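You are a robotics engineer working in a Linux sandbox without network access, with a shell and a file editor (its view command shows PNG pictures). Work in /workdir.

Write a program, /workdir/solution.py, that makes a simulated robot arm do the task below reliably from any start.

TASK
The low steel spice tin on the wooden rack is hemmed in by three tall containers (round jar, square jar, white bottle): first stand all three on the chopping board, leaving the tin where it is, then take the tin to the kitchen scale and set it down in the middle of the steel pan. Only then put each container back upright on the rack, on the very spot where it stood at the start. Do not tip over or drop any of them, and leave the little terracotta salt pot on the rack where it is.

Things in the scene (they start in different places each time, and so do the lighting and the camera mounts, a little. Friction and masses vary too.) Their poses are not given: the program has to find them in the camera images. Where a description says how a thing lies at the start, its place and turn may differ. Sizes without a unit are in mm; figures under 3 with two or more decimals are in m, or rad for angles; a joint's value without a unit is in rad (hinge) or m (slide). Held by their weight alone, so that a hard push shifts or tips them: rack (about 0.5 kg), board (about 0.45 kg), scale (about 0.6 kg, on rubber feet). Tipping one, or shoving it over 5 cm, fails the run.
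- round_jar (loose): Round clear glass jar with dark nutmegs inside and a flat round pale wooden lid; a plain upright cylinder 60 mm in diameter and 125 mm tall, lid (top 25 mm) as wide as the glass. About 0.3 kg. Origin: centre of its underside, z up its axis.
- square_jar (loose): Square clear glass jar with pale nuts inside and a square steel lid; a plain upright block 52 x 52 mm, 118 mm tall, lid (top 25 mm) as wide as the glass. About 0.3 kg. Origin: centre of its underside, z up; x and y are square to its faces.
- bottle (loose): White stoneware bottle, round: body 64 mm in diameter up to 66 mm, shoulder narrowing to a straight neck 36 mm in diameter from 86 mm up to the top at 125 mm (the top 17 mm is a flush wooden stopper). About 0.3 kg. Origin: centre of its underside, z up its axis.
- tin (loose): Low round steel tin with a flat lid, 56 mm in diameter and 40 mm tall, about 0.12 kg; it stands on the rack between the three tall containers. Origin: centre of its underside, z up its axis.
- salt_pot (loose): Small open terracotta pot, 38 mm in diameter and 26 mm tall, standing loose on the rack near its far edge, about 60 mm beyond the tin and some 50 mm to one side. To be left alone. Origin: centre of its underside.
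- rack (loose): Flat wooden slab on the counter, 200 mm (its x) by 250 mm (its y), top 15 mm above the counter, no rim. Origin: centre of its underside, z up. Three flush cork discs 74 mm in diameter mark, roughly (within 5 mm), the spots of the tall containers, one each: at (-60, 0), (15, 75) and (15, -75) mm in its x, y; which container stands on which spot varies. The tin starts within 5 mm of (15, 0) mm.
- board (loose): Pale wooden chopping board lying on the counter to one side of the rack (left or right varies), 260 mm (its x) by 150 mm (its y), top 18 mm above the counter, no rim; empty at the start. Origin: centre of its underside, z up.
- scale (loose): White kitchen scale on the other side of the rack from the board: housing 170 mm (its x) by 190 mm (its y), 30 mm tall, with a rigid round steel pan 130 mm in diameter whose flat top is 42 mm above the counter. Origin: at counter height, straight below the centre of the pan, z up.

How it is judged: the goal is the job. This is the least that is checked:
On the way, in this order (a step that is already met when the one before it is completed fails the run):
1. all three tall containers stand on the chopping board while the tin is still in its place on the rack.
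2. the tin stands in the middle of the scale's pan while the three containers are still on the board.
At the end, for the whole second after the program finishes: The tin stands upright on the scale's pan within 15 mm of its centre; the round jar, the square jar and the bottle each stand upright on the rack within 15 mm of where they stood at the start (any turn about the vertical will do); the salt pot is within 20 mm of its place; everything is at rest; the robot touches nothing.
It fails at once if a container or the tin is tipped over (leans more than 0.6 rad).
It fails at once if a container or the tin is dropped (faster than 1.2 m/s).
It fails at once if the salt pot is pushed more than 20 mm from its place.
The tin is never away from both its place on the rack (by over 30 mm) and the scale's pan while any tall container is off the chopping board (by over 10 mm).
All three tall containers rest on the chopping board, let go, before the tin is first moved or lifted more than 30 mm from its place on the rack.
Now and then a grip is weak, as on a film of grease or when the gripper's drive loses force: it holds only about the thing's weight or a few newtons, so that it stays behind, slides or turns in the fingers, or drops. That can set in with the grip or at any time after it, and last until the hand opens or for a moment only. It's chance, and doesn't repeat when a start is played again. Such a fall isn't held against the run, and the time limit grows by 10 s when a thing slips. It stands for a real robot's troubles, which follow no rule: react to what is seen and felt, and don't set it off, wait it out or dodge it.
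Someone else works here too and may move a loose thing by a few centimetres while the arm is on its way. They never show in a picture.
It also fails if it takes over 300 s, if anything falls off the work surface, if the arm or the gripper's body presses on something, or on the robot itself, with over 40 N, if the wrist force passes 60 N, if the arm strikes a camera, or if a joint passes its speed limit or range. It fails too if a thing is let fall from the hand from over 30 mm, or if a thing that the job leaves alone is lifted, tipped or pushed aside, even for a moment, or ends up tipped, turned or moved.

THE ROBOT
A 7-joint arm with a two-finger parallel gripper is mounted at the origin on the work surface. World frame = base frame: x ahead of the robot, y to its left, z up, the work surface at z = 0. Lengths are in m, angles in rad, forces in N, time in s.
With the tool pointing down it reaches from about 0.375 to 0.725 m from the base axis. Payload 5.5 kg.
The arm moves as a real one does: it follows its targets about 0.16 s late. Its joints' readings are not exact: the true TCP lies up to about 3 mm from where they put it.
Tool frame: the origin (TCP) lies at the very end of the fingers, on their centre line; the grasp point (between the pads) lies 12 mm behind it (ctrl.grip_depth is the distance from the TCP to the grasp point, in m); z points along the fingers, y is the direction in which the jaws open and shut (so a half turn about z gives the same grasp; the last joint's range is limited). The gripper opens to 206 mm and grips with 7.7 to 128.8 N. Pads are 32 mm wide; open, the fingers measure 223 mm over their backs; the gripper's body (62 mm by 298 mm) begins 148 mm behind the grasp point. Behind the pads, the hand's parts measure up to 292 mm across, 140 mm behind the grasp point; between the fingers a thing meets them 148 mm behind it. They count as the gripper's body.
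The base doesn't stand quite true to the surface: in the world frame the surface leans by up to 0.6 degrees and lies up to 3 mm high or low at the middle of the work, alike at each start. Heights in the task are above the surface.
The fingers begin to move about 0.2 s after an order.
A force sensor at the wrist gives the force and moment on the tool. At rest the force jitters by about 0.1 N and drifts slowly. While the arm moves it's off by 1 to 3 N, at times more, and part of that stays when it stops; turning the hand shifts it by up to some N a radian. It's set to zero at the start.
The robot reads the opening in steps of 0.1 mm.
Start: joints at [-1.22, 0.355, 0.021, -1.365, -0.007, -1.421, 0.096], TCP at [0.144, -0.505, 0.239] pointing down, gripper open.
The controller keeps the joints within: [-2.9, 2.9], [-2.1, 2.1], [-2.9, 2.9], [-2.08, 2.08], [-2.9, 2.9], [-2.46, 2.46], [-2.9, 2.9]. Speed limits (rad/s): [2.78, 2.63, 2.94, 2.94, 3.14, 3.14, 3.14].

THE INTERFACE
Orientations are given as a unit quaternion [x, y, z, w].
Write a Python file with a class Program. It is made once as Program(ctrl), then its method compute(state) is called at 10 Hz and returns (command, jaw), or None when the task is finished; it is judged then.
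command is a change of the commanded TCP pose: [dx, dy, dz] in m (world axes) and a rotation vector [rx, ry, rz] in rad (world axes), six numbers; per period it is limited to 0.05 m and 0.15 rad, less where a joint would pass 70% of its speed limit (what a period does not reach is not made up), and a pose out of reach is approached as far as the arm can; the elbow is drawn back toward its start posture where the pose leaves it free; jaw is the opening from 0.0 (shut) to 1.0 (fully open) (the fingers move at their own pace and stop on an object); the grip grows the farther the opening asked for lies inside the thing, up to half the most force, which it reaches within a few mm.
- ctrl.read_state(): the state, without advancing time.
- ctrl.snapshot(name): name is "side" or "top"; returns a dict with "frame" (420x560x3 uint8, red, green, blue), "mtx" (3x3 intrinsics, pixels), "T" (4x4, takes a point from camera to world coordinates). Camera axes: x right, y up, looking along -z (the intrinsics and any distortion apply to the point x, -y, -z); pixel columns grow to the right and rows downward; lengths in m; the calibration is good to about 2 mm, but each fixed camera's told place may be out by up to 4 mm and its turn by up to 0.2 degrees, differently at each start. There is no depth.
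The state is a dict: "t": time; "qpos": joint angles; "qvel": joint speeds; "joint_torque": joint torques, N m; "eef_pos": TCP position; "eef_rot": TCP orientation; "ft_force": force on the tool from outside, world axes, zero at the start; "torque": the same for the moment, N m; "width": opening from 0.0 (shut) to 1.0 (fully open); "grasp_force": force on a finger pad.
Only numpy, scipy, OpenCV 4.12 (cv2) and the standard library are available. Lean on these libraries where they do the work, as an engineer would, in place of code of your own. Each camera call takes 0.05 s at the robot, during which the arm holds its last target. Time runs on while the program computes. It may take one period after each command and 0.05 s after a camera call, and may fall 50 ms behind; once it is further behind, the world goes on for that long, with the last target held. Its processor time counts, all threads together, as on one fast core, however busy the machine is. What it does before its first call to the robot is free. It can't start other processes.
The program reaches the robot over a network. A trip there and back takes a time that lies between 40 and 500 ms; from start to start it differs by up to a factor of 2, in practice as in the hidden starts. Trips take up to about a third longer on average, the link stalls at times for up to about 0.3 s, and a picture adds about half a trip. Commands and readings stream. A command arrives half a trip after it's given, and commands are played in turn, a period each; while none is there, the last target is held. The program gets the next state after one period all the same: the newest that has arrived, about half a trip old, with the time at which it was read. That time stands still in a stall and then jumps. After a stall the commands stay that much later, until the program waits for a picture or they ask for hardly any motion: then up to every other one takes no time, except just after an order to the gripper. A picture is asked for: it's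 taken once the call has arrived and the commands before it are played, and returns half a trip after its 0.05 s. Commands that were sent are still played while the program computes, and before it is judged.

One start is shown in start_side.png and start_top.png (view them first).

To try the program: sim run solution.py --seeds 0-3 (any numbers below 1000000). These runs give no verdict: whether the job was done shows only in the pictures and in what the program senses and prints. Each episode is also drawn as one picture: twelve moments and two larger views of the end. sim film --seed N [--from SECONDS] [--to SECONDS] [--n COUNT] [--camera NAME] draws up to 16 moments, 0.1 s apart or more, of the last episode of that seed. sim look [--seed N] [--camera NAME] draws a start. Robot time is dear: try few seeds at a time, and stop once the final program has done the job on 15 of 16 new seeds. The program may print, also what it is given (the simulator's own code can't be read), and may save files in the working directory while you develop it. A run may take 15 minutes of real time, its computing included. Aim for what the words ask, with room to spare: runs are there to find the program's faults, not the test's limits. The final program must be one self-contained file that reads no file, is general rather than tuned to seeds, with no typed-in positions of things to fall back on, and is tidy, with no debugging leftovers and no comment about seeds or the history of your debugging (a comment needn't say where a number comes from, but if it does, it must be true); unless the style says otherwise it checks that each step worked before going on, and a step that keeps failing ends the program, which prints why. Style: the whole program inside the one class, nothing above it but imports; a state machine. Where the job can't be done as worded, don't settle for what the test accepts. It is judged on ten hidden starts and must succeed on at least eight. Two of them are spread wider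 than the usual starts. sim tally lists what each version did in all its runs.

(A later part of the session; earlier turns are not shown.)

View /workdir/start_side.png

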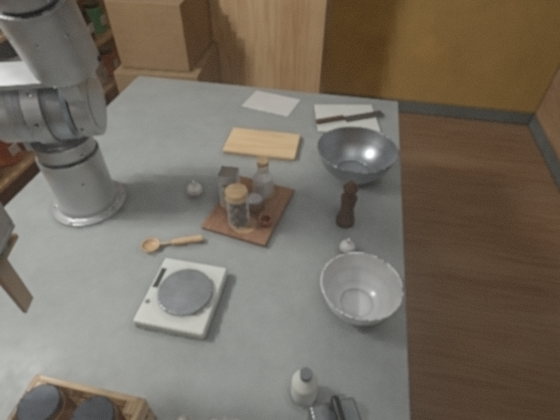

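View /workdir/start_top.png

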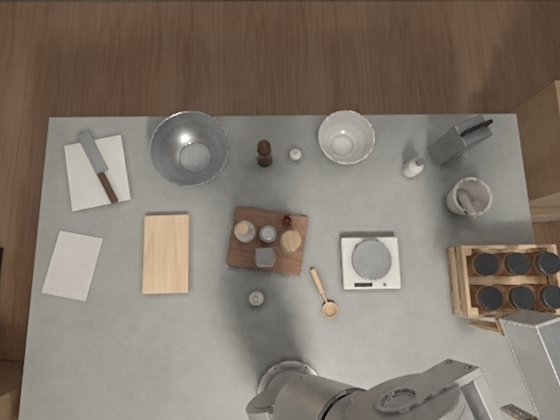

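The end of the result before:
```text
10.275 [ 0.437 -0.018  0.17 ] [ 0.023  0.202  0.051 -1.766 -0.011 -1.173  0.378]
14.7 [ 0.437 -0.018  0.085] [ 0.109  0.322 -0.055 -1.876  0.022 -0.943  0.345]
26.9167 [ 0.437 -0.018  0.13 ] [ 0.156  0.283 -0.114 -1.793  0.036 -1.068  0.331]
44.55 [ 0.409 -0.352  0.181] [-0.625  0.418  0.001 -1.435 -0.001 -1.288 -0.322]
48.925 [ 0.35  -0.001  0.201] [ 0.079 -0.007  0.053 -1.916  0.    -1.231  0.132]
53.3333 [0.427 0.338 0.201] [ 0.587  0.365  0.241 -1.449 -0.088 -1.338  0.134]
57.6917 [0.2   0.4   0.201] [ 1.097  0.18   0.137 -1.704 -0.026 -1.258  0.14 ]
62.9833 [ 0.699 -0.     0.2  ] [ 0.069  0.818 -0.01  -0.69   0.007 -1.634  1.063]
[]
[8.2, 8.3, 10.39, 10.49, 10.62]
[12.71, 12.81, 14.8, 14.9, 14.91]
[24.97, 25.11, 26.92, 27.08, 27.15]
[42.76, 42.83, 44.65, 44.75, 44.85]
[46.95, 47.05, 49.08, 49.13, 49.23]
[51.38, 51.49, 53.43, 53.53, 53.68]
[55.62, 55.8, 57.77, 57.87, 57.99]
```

```bash
cd /workdir; python3 - <<'E'
from viz import *
from scipy.optimize import least_squares
log,shots=pickle.load(open('data/exp.pkl','rb'))
L=[l[0] for l in log if abs(l[0]['qpos'][2])<.08]
q=np.array([s['qpos'] for s in L]);p=np.array([s['eef_pos'] for s in L]); r=np.hypot(p[:,0],p[:,1])
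f=lambda x:r**2+(p[:,2]+x[0])**2-x[1]-x[2]*np.cos(q[:,3]+x[3])
s=least_squares(f,[.05,.3,.3,0]);x=s.x;print(x,np.abs(s.fun).max())
for z in(.025,.1,.15,.18,.22,.26): print(z,np.sqrt(x[1]+x[2]*np.cos(2.08-x[3])-(z+x[0])**2),np.sqrt(x[1]+x[2]*np.cos(.25)-(z+x[0])**2))
E
```

```text
[0.11040362 0.28168562 0.32903927 0.15049263] 0.009031512850844154
0.025 0.3844950569950068 0.7629952285772817
0.1 0.34914310135598825 0.7458057221573073
0.15 0.31362484404949087 0.7298532816828136
0.18 0.28607049018278913 0.7184438706896498
0.22 0.23875517882947145 0.700948860756616
0.26 0.17021088532278006 0.6806592506243264
```

```bash
cd /workdir; cat > fk.py <<'E'
from viz import *
from scipy.optimize import least_squares
from scipy.spatial.transform import Rotation as R
np.set_printoptions(precision=3,suppress=True)
log,shots=pickle.load(open('data/exp.pkl','rb'))
L=[l[0] for l in log]
q=np.array([s['qpos'] for s in L]);p=np.array([s['eef_pos'] for s in L])
ax=np.array([[0,0,1],[0,1,0],[0,0,1],[0,-1,0],[0,0,1],[0,-1,0],[0,0,1]])
def fk(x,q):
    r=R.identity(len(q));P=0
    for i in range(7):
        r=r*R.from_rotvec(q[:,i,None]*ax[i]); P=P+r.apply(x[3*i:3*i+3])
    return P
s=least_squares(lambda x:np.r_[(fk(x,q)-p).ravel(),x*.003],np.zeros(21));print(s.x.reshape(7,3),abs(fk(s.x,q)-p).max())
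for q4 in(-2.08,-.6,-.4,-.2,0):
  q2=np.linspace(-.5,1.5,2000);Q=np.zeros((2000,7));Q[:,1]=q2;Q[:,3]=q4;Q[:,5]=-(np.pi-q2+q4)
  P=fk(s.x,Q); print(q4,[round(float(np.hypot(*P[abs(P[:,2]-z).argmin(),:2])),3) for z in(.03,.1,.15,.18,.22,.26)])
E
python3 fk.py
```

```text
[[ 0.     0.05   0.331]
 [-0.     0.05   0.229]
 [ 0.    -0.041  0.229]
 [-0.    -0.041  0.183]
 [ 0.    -0.032  0.183]
 [ 0.    -0.032  0.234]
 [ 0.     0.     0.234]] 1.8306136776502502e-05
-2.08 [0.394, 0.356, 0.317, 0.287, 0.236, 0.159]
-0.6 [0.771, 0.753, 0.735, 0.723, 0.704, 0.682]
-0.4 [0.792, 0.774, 0.757, 0.744, 0.726, 0.705]
-0.2 [0.804, 0.786, 0.77, 0.758, 0.74, 0.719]
0 [0.808, 0.791, 0.774, 0.762, 0.744, 0.724]
```

```bash
cd /workdir; cat >> p_head.py <<'E'

    # Width between the pads, and height of the fingertips above the thing's underside.
    GRIPS = {"round_jar": (0.060, 0.088), "square_jar": (0.052, 0.082),
             "bottle": (0.036, 0.091), "tin": (0.056, 0.015)}

    PERIOD = 0.1
    TIME_FOR_TOUCH_UPS = 255.0
    MAX_TRIES = 5
    FULL_OPENING = 0.206
    GRIP_STIFFNESS = 29e3       # N per m that the asked opening lies inside the thing
    PAD_STIFFNESS = 100e3       # N per m that the read opening lies inside the thing
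    LIGHT_GRIP = 10.0           # on touching down, the thing slides before the wrist is loaded
    REACH = (0.435, 0.815)      # the down-pointing TCP stays in this shell round REACH_CENTRE
    REACH_CENTRE = np.array([0.0, 0.0, -0.137])
    LOOKOUT = np.array([0.30, 0.0, 0.22, 0.0])  # arm drawn back, out of both cameras' way
    TRAVEL_Z = 0.175            # empty fingertips clear the tall containers
    CARRY_Z = 0.066             # a carried thing's underside: low, so that a slip is a short fall
    TOLERANCE = 0.007
    MIN_SCORE = 0.4

    def __init__(self, ctrl):
        cv2.setNumThreads(1)
        self.ctrl = ctrl
        self.sensed = ctrl.read_state()
        self.target = self.hand_pose()      # commanded [x, y, z, yaw] of the TCP
        self.opening = self.FULL_OPENING
        self.poses = {}                     # as the top camera sees them
        self.homes = {}
        self.side_shift = np.zeros(2)       # side camera's xy minus top camera's
        self.hand_shift = np.zeros(2)       # arm's xy minus top camera's
        self.shift_evidence = []
        self.weighed = False
        self.tries = {}
        self.job = {}
        self.running = self.survey()

    def compute(self, state):
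        self.sensed = state
        while self.running is not None:
            try:
                return next(self.running)
            except StopIteration as finished:
                self.running = finished.value
        return None
E
cat > p_sm.py <<'E'

    # ------------------------------------------------------------------ states

    def survey(self):
        """Finds everything, and notes where the containers belong."""
        for _ in range(3):
            missing = self.find_everything()
            if not missing:
                self.homes = {name: self.poses[name].copy() for name in self.CONTAINERS}
                return self.decide()
            yield from self.withdraw()
        return self.give_up(f"cannot find the {missing}")

    def look(self):
        """Draws the arm back and sees where everything stands now."""
        yield from self.withdraw()
        for _ in range(3):
            missing = self.track_everything()
            if not missing:
                self.learn_hand_shift()
                return self.decide()
            yield from self.hold(0.5)
        return self.give_up(f"cannot find the {missing} standing upright")

    def decide(self):
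        """Chooses the next move from what was last seen, which also checks the moves before it."""
        yield from self.hold(self.PERIOD)
        board, pan = self.poses["board"][:2], self.poses["scale"][:2]
        off_board = [n for n in self.CONTAINERS if self.distance_to("board", self.poses[n][:2]) > -0.03]
        if off_board and not self.weighed:
            name = min(off_board, key=lambda n: np.linalg.norm(self.poses[n][:2] - board))
            return self.approach(name, "board")
        if self.needs_moving("tin", "scale", pan):
            return self.approach("tin", "scale")
        self.weighed = True
        away = [n for n in self.CONTAINERS if self.needs_moving(n, "rack", self.homes[n][:2])]
        if away:
            name = max(away, key=lambda n: (self.gap_round(n, self.homes[n][:2], 0) > 0.002,
                                            np.linalg.norm(self.homes[n][:2] - board)))
            return self.approach(name, "rack")
        self.say("done: the tin is on the pan and the containers are back on their spots")
        return None

    def approach(self, name, support):
        """Brings the open hand above the thing and makes sure that nothing has moved meanwhile."""
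        self.tries[name, support] = self.tries.get((name, support), 0) + 1
        if self.tries[name, support] > self.MAX_TRIES:
            return self.give_up(f"the {name} is still not in its place on the {support}")
        self.say(f"{name} to the {support}")
        false_alarm = self.job.get("doubted") is not None and all(
            np.linalg.norm(self.poses[n][:2] - p[:2]) < 0.004 for n, p in self.job["doubted"].items())
        pose = self.poses[name]
        yaw, self.opening = self.choose_grasp(name, pose, self.target[3])
        grasp = np.r_[pose[:2] + self.hand_shift, pose[2] + self.GRIPS[name][1], yaw]
        self.job = {"name": name, "support": support, "grasp": grasp}
        yield from self.follow([self.vantage(name, grasp)], 0.35)
        yield from self.hold(0.2)
        if not false_alarm and self.anything_moved(self.poses[name][:2], self.MOVABLES):
            self.job["doubted"] = {n: self.poses[n] for n in self.MOVABLES}
            return self.look()
        return self.grip()

    def grip(self):
        """Lowers the fingers round the thing and closes them gently."""
        name, grasp = self.job["name"], self.job["grasp"]
        width = self.GRIPS[name][0]
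        bumped = self.force_guard(8.0)
        yield from self.follow([np.r_[grasp[:2], self.hover_z(name), grasp[3]]], 0.25)
        if not (yield from self.go([grasp], 0.10, bumped)):
            self.say(f"the fingers did not get round the {name}")
            return self.look()
        for self.opening in np.linspace(width + 0.016, width - 0.005, 8):
            yield from self.hold(self.PERIOD)
        yield from self.hold(2.0, lambda: self.sensed["grasp_force"] > 50)
        if self.hand_empty() or abs(self.hand_width() - width) > 0.004:
            self.say(f"no proper grip on the {name}")
            return self.release()
        return self.lift()

    def lift(self):
        """Plans the transfer and raises the thing; the jaws fall shut if it stays behind."""
        name, grasp = self.job["name"], self.job["grasp"]
        self.plan_transfer()
        yield from self.go([np.r_[grasp[:2], self.job["route"][0][2], grasp[3]]], 0.10, self.hand_empty)
        if self.hand_empty():
            self.say(f"the {name} stayed behind")
            return self.release()
        return self.carry()

    def carry(self):
        """Takes the thing along the route to just above its destination."""
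        name, bumped = self.job["name"], self.force_guard(12.0)
        arrived = yield from self.go(self.job["route"], 0.20, lambda: self.hand_empty() or bumped())
        if self.hand_empty():
            self.say(f"the {name} slipped out on the way")
            return self.release()
        if not arrived:
            self.say(f"the {name} was held up on the way")
            above = [np.r_[p[:2], self.GRIPS[name][1] + 0.16, p[3]] for p in (self.target, self.job["place"])]
            if not (yield from self.go([*above, self.job["route"][-1]], 0.12, self.force_guard(12.0))):
                return self.give_up(f"the way for the {name} is blocked")
        return self.set_down()

    def set_down(self):
        """Eases the grip and lowers the thing until the wrist feels its support."""
        name, place = self.job["name"], self.job["place"]
        hanging = self.sensed["ft_force"][2]

        def touched():
            return self.sensed["ft_force"][2] - hanging > 4.0 or self.hand_empty()

        firm = self.opening
        width = self.hand_width() + self.sensed["grasp_force"] / self.PAD_STIFFNESS
        self.opening = width - self.LIGHT_GRIP / self.GRIP_STIFFNESS
        yield from self.hold(0.3)
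        yield from self.follow([place + [0, 0, 0.004, 0]], 0.06, touched)
        while not touched() and self.target[2] > place[2] - 0.007:
            yield self.command(self.target - [0, 0, 0.0003, 0])
        if not (yield from self.hold(1.0, touched)):
            self.say(f"no firm touch felt under the {name}")
        self.job["left_at"] = self.hand_pose()
        yield from self.follow([np.r_[place[:2], self.hand_pose()[2], place[3]]], 0.10)
        return self.release(self.job["release"])

    def release(self, opening=None):
        """Opens the jaws and waits until they have let go."""
        width = self.GRIPS[self.job["name"]][0]
        self.opening = opening or width + 0.02
        if not (yield from self.hold(3.0, lambda: self.hand_width() > width + 0.006)):
            return self.give_up("the gripper does not open")
        return self.look()

    def give_up(self, reason):
        self.say(f"giving up: {reason}")
        yield from self.hold(0.5)

    def say(self, text):
        print(f"[{self.sensed['t']:5.1f} s] {text}")

    # ------------------------------------------------------------------ motion and touch

    def hand_pose(self):
        x_axis = Rotation.from_quat(self.sensed["eef_rot"]).apply([1, 0, 0])
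        return np.r_[self.sensed["eef_pos"], np.arctan2(x_axis[1], x_axis[0])]

    def hand_width(self):
        return self.sensed["width"] * self.FULL_OPENING

    def hand_empty(self):
        return self.hand_width() < self.GRIPS[self.job["name"]][0] - 0.004

    def force_guard(self, limit):
        """A test that turns true once the wrist force has changed by more than the limit."""
        start = np.array(self.sensed["ft_force"])
        return lambda: np.linalg.norm(self.sensed["ft_force"] - start) > limit

    def within_reach(self, pose):
        """The pose, moved level and radially as far as it takes to be reachable."""
        low, high = np.sqrt(np.maximum(np.square(self.REACH) - (pose[2] - self.REACH_CENTRE[2]) ** 2, 0))
        radius = np.linalg.norm(pose[:2])
        return np.r_[pose[:2] * np.clip(radius, low, high) / radius, pose[2:]]

    def command(self, pose):
        pose = self.within_reach(pose)
        change, self.target = pose - self.target, pose
        return np.r_[change[:3], 0, 0, change[3]], self.opening / self.FULL_OPENING

    def hold(self, seconds, until=lambda: False):
        """Keeps the target; returns whether the condition came true in time."""
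        for _ in range(round(seconds / self.PERIOD)):
            if until():
                break
            yield self.command(self.target)
        return until()

    def follow(self, waypoints, speed, stop=lambda: False):
        """Streams a smooth motion through the waypoints; returns False if it was stopped."""
        path = np.vstack([self.target, *waypoints])
        steps = np.linalg.norm(np.diff(path, axis=0) * [1, 1, 1, 0.22], axis=1)
        along = np.r_[0, np.cumsum(steps)]
        duration = max(np.pi / 2 * along[-1] / speed, np.sqrt(7 * along[-1]))
        count = int(np.ceil(max(duration, 1.4 * np.abs(np.diff(path[:, 3])).sum()) / self.PERIOD))
        for k in range(1, count + 1):
            if stop():
                return False
            done = along[-1] * (1 - np.cos(np.pi * k / count)) / 2
            pose = np.array([np.interp(done, along, column) for column in path.T])
            pose[3] = np.clip(pose[3], self.target[3] - 0.14, self.target[3] + 0.14)
            yield self.command(pose)
        return True

    def go(self, waypoints, speed, stop):
        """Follows the waypoints and waits for the arm; if it doesn't arrive, targets where it is."""
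        def arrived():
            return np.linalg.norm(self.hand_pose()[:3] - self.target[:3]) < 0.003

        if (yield from self.follow(waypoints, speed, stop)):
            yield from self.hold(3.0, lambda: arrived() or stop())
            if arrived() and not stop():
                return True
        if not self.hand_empty():
            yield from self.follow([self.hand_pose()], 0.4)
        return False

    def withdraw(self):
        """Goes straight up clear of the containers, then back to the lookout."""
        clear_z = max(self.target[2], self.TRAVEL_Z)
        yield from self.follow([np.r_[self.target[:2], clear_z, self.target[3]]], 0.25)
        yield from self.follow([self.LOOKOUT], 0.40)

    # ------------------------------------------------------------------ planning

    def gap_round(self, name, points, above):
        """Gap between the thing, if put at the points, and others that rise above a height."""
        size = self.SHAPES[name][0][0]
        radius = size if np.isscalar(size) else np.hypot(*size[:2])
        return self.distance_to_others(name, points, above) - radius

    def distance_to_others(self, name, points, above):
        distance = np.ones(np.shape(points)[:-1])
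        for other in self.MOVABLES + ("salt_pot",):
            if other != name and self.poses[other][2] + self.height(other) > above:
                distance = np.minimum(distance, self.distance_to(other, points))
        return distance

    def hover_z(self, name):
        """Lowest height at which the fingertips can move about freely near the thing."""
        crowded = self.distance_to_others(name, self.poses[name][:2], 0.1) < 0.16
        return self.poses[name][2] + 0.075 if name == "tin" and not crowded else self.TRAVEL_Z

    def choose_grasp(self, name, pose, near_yaw):
        """Hand yaw and opening that leave the fingers most room round a thing at the pose."""
        width, tip = self.GRIPS[name]
        bearing = np.arctan2(pose[1], pose[0])
        step = np.pi / 2 if name == "square_jar" else np.pi / 18
        yaws = pose[3] + step * np.arange(-36, 37)
        options = []
        for yaw in yaws[np.abs(yaws - bearing) < 1.75]:
            for play in (0.007, 0.010, 0.014, 0.018, 0.024):
                fingers = [(x, side * (width / 2 + play + y)) for side in (-1, 1)
                           for x in (-0.017, 0, 0.017) for y in (0, 0.014)]
                room = self.distance_to_others(
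                    name, pose[:2] + self.turn(fingers, yaw), pose[2] + tip - 0.01).min()
                merit = min(room, play) + 0.2 * min(room, 0.04) - 0.002 * abs(yaw - near_yaw)
                options.append((merit, yaw, width + 2 * play))
        return max(options)[1:]

    def vantage(self, name, grasp):
        """The hand pose nearest to the grasp that lets the side camera see the thing's top."""
        top = self.ring(self.SHAPES[name][-1][1], self.poses[name][3])[0]
        top = self.project(self.side, self.at_height(top, self.height(name)) + self.poses[name][:3])
        options = []
        for rise in (0, 0.04, 0.08):
            for offset in self.grid(0.06, 0.06, 0.03):
                hand = self.within_reach(np.r_[grasp[:2] + offset, self.hover_z(name) + rise, grasp[3]])
                outlines = self.hand_outlines(self.side, hand)
                hidden = np.mean([any(cv2.pointPolygonTest(o, p, False) > 0 for o in outlines)
                                  for p in top[::2].tolist()])
                options.append((0.3 * hidden + np.linalg.norm([*offset, 1.5 * rise]), hand))
        return min(options, key=lambda option: option[0])[1]

    def choose_slot(self, name):
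        """A place on the board that leaves room for the containers still to come."""
        board = self.poses["board"]
        local = self.grid(0.084, 0.036, 0.012)
        spots = board[:2] + self.turn(local, board[3])
        radius = np.linalg.norm(spots, axis=1)
        cost = 0.1 * np.abs(local[:, 1]) + 3 * np.abs(radius - np.clip(radius, 0.385, 0.735))

        def crowding(distance):
            return np.maximum(0.084 - distance, 0) + 0.02 * np.maximum(0.11 - distance, 0)

        waiting = 0
        for other in self.CONTAINERS:
            if other != name and self.distance_to("board", self.poses[other][:2]) < 0.03:
                cost = cost + 3 * crowding(np.linalg.norm(spots - self.poses[other][:2], axis=1))
            elif other != name:
                waiting += 1
        apart = 3 * crowding(np.linalg.norm(spots[:, None] - spots, axis=2))
        total = cost
        if waiting >= 1:
            total = cost[:, None] + cost + apart
        if waiting == 2:
            total = total[:, :, None] + cost + apart[:, None] + apart
        chosen = spots[list(np.unravel_index(total.argmin(), total.shape))]
        farthest = np.linalg.norm(chosen - self.poses["rack"][:2], axis=1).argmax()
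        return np.r_[chosen[farthest], self.height("board"), board[3]]

    def plan_transfer(self):
        """Adds the destination and the route to the job."""
        name, support, grasp = self.job["name"], self.job["support"], self.job["grasp"]
        if support == "board":
            goal = self.choose_slot(name)
        elif support == "scale":
            goal = np.r_[self.poses["scale"][:2], self.height("scale"), grasp[3]]
        else:
            goal = self.homes[name]
        yaw, opening = self.choose_grasp(name, goal, grasp[3])
        route, underside = self.plan_route(name, self.poses[name][:2], goal[:2])
        tip = self.GRIPS[name][1]
        route = self.at_height(route + self.hand_shift, max(underside, goal[2] + 0.028) + tip)
        along = np.r_[0, np.cumsum(np.linalg.norm(np.diff(route, axis=0), axis=1) + 1e-6)]
        yaws = np.interp(along / along[-1], [0.2, 0.8], [grasp[3], yaw])
        self.job.update(route=np.column_stack([route, yaws]), release=opening,
                        place=np.r_[goal[:2] + self.hand_shift, goal[2] + tip, yaw])

    def plan_route(self, name, start, goal):
        """A low way round the other things, or over them if there is none: (xy points, height)."""
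        step = 0.008
        half = np.abs(goal - start) / 2 + 0.16
        cells = (start + goal) / 2 + self.grid(*half, step)
        index = np.arange(len(cells)).reshape(-1, 2 * round(half[0] / step) + 1)
        pixels = self.project(self.top, self.at_height(cells, 0.04)).astype(np.float32)
        to_clutter = cv2.remap(self.clutter_distance(), pixels[None], None, cv2.INTER_LINEAR)[0]
        radius = np.linalg.norm(cells, axis=1)
        cost = (1 + 300 * np.maximum(1 - self.gap_round(name, cells, self.CARRY_Z) / 0.04, 0) ** 3
                + 3 * (self.gap_round(name, cells, 0) < 0.005)
                + 5 * np.maximum(1 - to_clutter / 0.06, 0)
                + 100 * ((radius < 0.34) | (radius > 0.75)))
        pairs = [(index[:, :-1], index[:, 1:]), (index[:-1], index[1:]),
                 (index[:-1, :-1], index[1:, 1:]), (index[:-1, 1:], index[1:, :-1])]
        a, b = (np.concatenate([pair[k].ravel() for pair in pairs]) for k in (0, 1))
        weights = (cost[a] + cost[b]) * np.linalg.norm(cells[a] - cells[b], axis=1)
        first, last = (np.linalg.norm(cells - p, axis=1).argmin() for p in (start, goal))
        _, onward = dijkstra(coo_matrix((weights, (a, b)), shape=(len(cells),) * 2).tocsr(),
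                             directed=False, indices=last, return_predecessors=True)
        chain = [first]
        while chain[-1] != last:
            chain.append(onward[chain[-1]])
        padded = np.vstack([[start] * 7, cells[chain[1:-1]], [goal] * 7])
        route = np.column_stack([np.convolve(c, np.ones(7) / 7, "valid") for c in padded.T])
        gaps = self.gap_round(name, route, self.CARRY_Z)
        if gaps.min() < min(0.012, gaps[0] - 0.002, gaps[-1] - 0.002):
            return np.linspace(start, goal, 11), 0.16
        return route, self.CARRY_Z

    def learn_hand_shift(self):
        """The jaws centre a thing, so where it is seen after release ties the camera to the arm."""
        if "left_at" in self.job:
            hand = self.job["left_at"]
            axis = self.turn([0, 1], hand[3])
            shift = hand[:2] - self.poses[self.job["name"]][:2]
            if np.linalg.norm(shift) < 0.014:
                self.shift_evidence.append(np.r_[axis, axis @ shift])
        between_cameras = 0.4 * np.column_stack([np.eye(2), 0.4 * self.side_shift])
        rows = np.vstack([between_cameras, *self.shift_evidence])
        self.hand_shift = np.linalg.lstsq(rows[:, :2], rows[:, 2], rcond=None)[0]

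    def needs_moving(self, name, support, goal):
        """Whether the thing is off its goal; small errors are mended while time and tries allow."""
        fussy = self.sensed["t"] < self.TIME_FOR_TOUCH_UPS and self.tries.get((name, support), 0) < 3
        return np.linalg.norm(self.poses[name][:2] - goal) > self.TOLERANCE * (1 if fussy else 1.6)
E
cat > p_vis2.py <<'E'

    def hand_outlines(self, view, hand):
        """Image outlines of the two fingers, the gripper's body and the wrist."""
        inner = self.opening / 2 - 0.003
        parts = [[(x, side * y, z) for x in (-0.02, 0.02) for z, thick in ((-0.004, 0.016), (0.16, 0.04))
                  for y in (inner, inner + thick)] for side in (-1, 1)]
        parts += [[(x, y, z) for x in (-dx, dx) for y in (-dy, dy) for z in zs]
                  for dx, dy, zs in ((0.036, 0.154, (0.145, 0.26)), (0.045, 0.045, (0.26, 0.42)))]
        outlines = []
        for part in map(np.array, parts):
            xy = self.turn(part[:, :2], hand[3]) + hand[:2] - self.hand_shift
            pixels = self.project(view, np.column_stack([xy, part[:, 2] + hand[2]]))
            outlines.append(cv2.convexHull(pixels.astype(np.float32)))
        return outlines

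    def masked(self, view, name, pose, outlines=()):
        """The view with everything blanked that stands in front of a thing at the pose."""
        outlines = list(outlines)
        eye = view["eye"][:2]
        for other in self.MOVABLES:
            nearer = np.linalg.norm(self.poses[other][:2] - eye) < np.linalg.norm(pose[:2] - eye)
            if other != name and (nearer or name in self.SUPPORTS):
                outlines += [self.band_outline(view, b, self.poses[other]) for b in self.SHAPES[other]]
        clear = view["clear"].copy()
        for outline in outlines:
            cv2.fillConvexPoly(clear, np.round(outline).astype(np.int32), 0)
        return dict(view, clear=clear)

    def clutter_distance(self):
        """For each pixel of the top view, the distance in m to other things on the counter."""
        free = (cv2.blur(np.linalg.norm(self.top["edge"], axis=2), (2, 2)) < 0.4).astype(np.uint8)
        for name in self.SUPPORTS:
            outline = self.band_outline(self.top, self.SHAPES[name][0], self.poses[name]).astype(np.int32)
            cv2.fillConvexPoly(free, outline, 1)
            cv2.polylines(free, [outline], True, 1, 9)
        metre = self.project(self.top, self.poses["rack"][:3] + np.array([[0, -0.5, 0], [0, 0.5, 0]]))
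        return cv2.distanceTransform(free, cv2.DIST_L2, 3) / float(np.linalg.norm(metre[1] - metre[0]))

    def locate(self, name, spots, others):
        """Finds a thing standing at one of the xy spots, clear of the others: (pose, score)."""
        for other in others:
            spots = spots[self.distance_to(other, spots) > 0.015]
        places = np.column_stack([spots, self.level(spots)])
        views = [self.top, self.side] if name in self.CONTAINERS else [self.top]
        pose, _ = self.search(views, name, places)
        return self.refine(views, name, pose)

    def find_everything(self):
        """Finds all things from scratch; returns the name of one that can't be found, if any."""
        self.side_shift = np.zeros(2)
        self.top, self.side = self.take_view("top"), self.take_view("side")
        for name in self.SUPPORTS:
            self.poses[name], score = self.find_support(self.top, name)
            if score < self.MIN_SCORE:
                return name
        rack = self.poses["rack"]
        spots = rack[:2] + self.turn(self.grid(0.093, 0.117, 0.003), rack[3])
        for k, name in enumerate(self.MOVABLES + ("salt_pot",)):
            pose, _ = self.locate(name, spots, self.MOVABLES[:k])
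            self.poses[name], score = self.refine([self.top], name, pose, 0.010)
            if score < (0 if name == "salt_pot" else self.MIN_SCORE):
                return name
        self.side_shift = np.median([self.refine([self.side], n, self.poses[n], 0.016)[0][:2]
                                     - self.poses[n][:2] for n in self.CONTAINERS], axis=0)
        self.side["matrix"][:, 3] += self.side["matrix"][:, :2] @ self.side_shift
        self.learn_hand_shift()
        return None

    def track_everything(self):
        """Finds all things again near where they were; returns the name of a missing one, if any."""
        self.top, self.side = self.take_view("top"), self.take_view("side")
        for name in self.SUPPORTS:
            pose = self.poses[name]
            places = self.at_height(pose[:2] + self.grid(0.07, 0.07, 0.005), 0)
            pose, _ = self.best_match([self.top], name, places, pose[3] + np.linspace(-0.3, 0.3, 5))
            self.poses[name], score = self.refine([self.top], name, pose)
            if score < self.MIN_SCORE:
                return name
        handled = self.job["name"]
        order = sorted(self.CONTAINERS, key=lambda n: n == handled) + ["tin", "salt_pot"]
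        for k, name in enumerate(order):
            centres = [self.poses[name][:2]]
            if name == handled and "left_at" in self.job:
                centres = [self.job["left_at"][:2]]
            elif name == handled and "route" in self.job:
                centres += list(self.job["route"][::-8, :2])
            pose, score = max((self.locate(name, c + self.grid(0.08, 0.08, 0.004), order[:k])
                               for c in centres), key=lambda found: found[1])
            if name != "salt_pot" and score < self.MIN_SCORE:
                return name
            self.poses[name] = pose
        return None

    def anything_moved(self, centre, names):
        """Checks in the side view, past the hand, whether a thing near the centre has been moved."""
        side = self.take_view("side")
        self.sensed = self.ctrl.read_state()
        hand = self.hand_outlines(side, self.target)
        offsets = self.grid(0.06, 0.06, 0.003)
        stayed = np.linalg.norm(offsets, axis=1) < 0.008
        for name in names:
            pose = self.poses[name]
            if self.distance_to(name, centre) < 0.11:
                scores = self.match([self.masked(side, name, pose, hand)], name, pose,
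                                    self.at_height(pose[:2] + offsets, pose[2]))
                possible = self.gap_round(name, pose[:2] + offsets, 0) > -0.012
                if name in self.SUPPORTS:
                    possible[:] = True
                here, elsewhere = scores[stayed].max(), scores[possible & ~stayed].max()
                self.trace(f"  check {name} {here:.2f} {elsewhere:.2f}")
                if elsewhere > max(here + 0.05, 0.3):
                    self.say(f"the {name} seems to have been moved")
                    return True
        return False
E
cat > p_dbg.py <<'E'


import pickle as _pk
_Base=Program
class _Ctrl:
    def __init__(s,c,p): s.c=c; s.p=p
    def read_state(s): return s.c.read_state()
    def snapshot(s,n):
        d=s.c.snapshot(n)
        if s.p.f is None:
            k=str(int(d['T'][0,3]*1e7)); print('KEY',k); s.p.f=open('/workdir/data/r_%s.pkl'%k,'wb')
        s.p.dump(('shot',n,s.p.sensed['t'],d,{k:v for k,v in s.p.__dict__.items() if k in('poses','job','target','opening','side_shift','hand_shift','homes')})); return d
class Program(_Base):
    def __init__(s,c):
        s.f=None; np.set_printoptions(precision=1,suppress=True,linewidth=200); super().__init__(_Ctrl(c,s)); s.sc={}
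    def dump(s,x):
        if s.f: _pk.dump(x,s.f); s.f.flush()
    def trace(s,t): print(t)
    def compute(s,st):
        r=super().compute(st); s.dump(('st',dict(st),s.target.copy(),s.opening,s.running.__name__ if s.running else None)); return r
    def locate(s,n,*a):
        r=super().locate(n,*a); s.sc[n]=max(s.sc.get(n,-9),r[1]); return r
    def track_everything(s):
        old=dict(s.poses); s.sc={}; r=super().track_everything(); n=s.job['name']
        print('  look',' '.join('%s %.2f'%(k[:3],v) for k,v in s.sc.items()),'| moved',{k:np.round((s.poses[k]-old[k])[:2]*1000).tolist() for k in old if np.linalg.norm((s.poses[k]-old[k])[:2])>.003},
          '| err',(s.poses[n][:2]+s.hand_shift-s.job['place'][:2])*1000 if 'place' in s.job else None,'dz %.1f'%((s.job['left_at'][2]-s.job['place'][2])*1000) if 'left_at' in s.job else '','hs',s.hand_shift*1000)
        return r
    def say(s,t):
        super().say(t)
        if t.startswith('done'): print('  FINAL',np.array([np.linalg.norm(s.poses[n][:2]-h[:2])*1000 for n,h in [*s.homes.items(),('tin',s.poses['scale'])]]),'ss',s.side_shift*1000)
E
cat > go.sh <<'E'
#!/bin/bash
cd /workdir
cat p_head.py p_sm.py p_vis.py p_vis2.py > full.py; grep -v 'self.trace(' full.py > solution.py; cat full.py p_dbg.py > dev.py
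sim run dev.py --seeds $1 > log.txt; cat log.txt >> all.txt
python3 - <<'P'
import re,os
t=open('log.txt').read()
for b in re.split(r'(?m)^(?=seed \d+:)',t):
    m=re.search(r'seed (\d+):.*?KEY (\d+)',b,re.S)
    if m: os.rename(f'data/r_{m[2]}.pkl',f'data/run{m[1]}.pkl')
print(re.sub(r'\n +check',' |',t))
P
E
chmod +x go.sh; time ./go.sh 0-1
```

```text
seed 0: stopped at 113.77 s: the force at the wrist passed 60 N (113.77 s, 2.29 s of it while the program computed)
  peaks (forces smoothed over 0.04 s; joint_speed as a share of its limit): {'wrist_N': 83.8, 'joint_speed': 0.37}
  printed:
    KEY 3954946
    [  3.3 s] square_jar to the board | round_jar 0.48 0.41 | square_jar 0.73 0.60 | tin 0.50 0.45
      look rou 0.82 bot 0.62 squ 0.72 tin 1.11 sal 0.30 | moved {'square_jar': [-166.0, -244.0], 'salt_pot': [-3.0, 1.0]} | err [-2.8  0.8] dz 0.2 hs [-2.4  0.8]
    [ 25.8 s] round_jar to the board | round_jar 0.69 0.59 | bottle 0.48 0.37 | tin 0.78 0.65
      look squ 0.72 bot 0.62 rou 0.68 tin 1.10 sal 0.30 | moved {'round_jar': [-26.0, -336.0]} | err [-0.2 -2. ] dz -0.4 hs [-2.3 -0.5]
    [ 48.1 s] bottle to the board | bottle 0.46 0.44 | tin 0.77 0.64
      look rou 0.70 squ 0.71 bot 0.65 tin 1.08 sal 0.31 | moved {'bottle': [-40.0, -372.0], 'salt_pot': [3.0, -2.0]} | err [-1.4 -0.9] dz -0.7 hs [-1.5  0.2]
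    [ 70.0 s] tin to the scale | tin 0.75 0.60
    [ 77.2 s] the tin stayed behind
      look rou 0.69 squ 0.71 bot 0.64 tin 1.07 sal 0.31 | moved {} | err [  87.3 -376.9]  hs [-1.4  0.3]
    [ 82.7 s] tin to the scale | tin 0.74 0.59
      look rou 0.70 squ 0.71 bot 0.64 tin 0.61 sal 0.33 | moved {'rack': [-4.0, 1.0], 'tin': [-73.0, 335.0]} | err [ 13.8 -41.6] dz 2.5 hs [-1.4  0.3]
    [103.2 s] tin to the scale | tin 0.63 0.73
    [105.8 s] the tin seems to have been moved
      look rou 0.70 squ 0.71 bot 0.65 tin 0.61 sal 0.31 | moved {} | err None  hs [-1.4  0.3]
    [110.0 s] tin to the scale
seed 1: stopped at 34.77 s: the force at the wrist passed 60 N (34.77 s, 1.77 s of it while the program computed)
  peaks (forces smoothed over 0.04 s; joint_speed as a share of its limit): {'wrist_N': 62.44, 'joint_speed': 0.22}
  printed:
    KEY 3805571
    [  2.7 s] bottle to the board | square_jar 0.43 0.48 | bottle 0.71 0.51 | tin 0.19 0.16
      look rou 0.70 squ 0.72 bot 0.57 tin 1.05 sal 0.33 | moved {'bottle': [-197.0, -316.0], 'salt_pot': [-5.0, 1.0]} | err [-0.7  1.2] dz -0.1 hs [ 1.4 -2.4]
    [ 22.8 s] square_jar to the board | square_jar 0.50 0.46 | tin 0.66 0.55
seed 0 drawn, picture: /workdir/pics/film_28_0.png
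seed 1 drawn, picture: /workdir/pics/film_28_1.png
2 run


real	1m13.808s
user	0m0.045s
sys	0m0.012s
```

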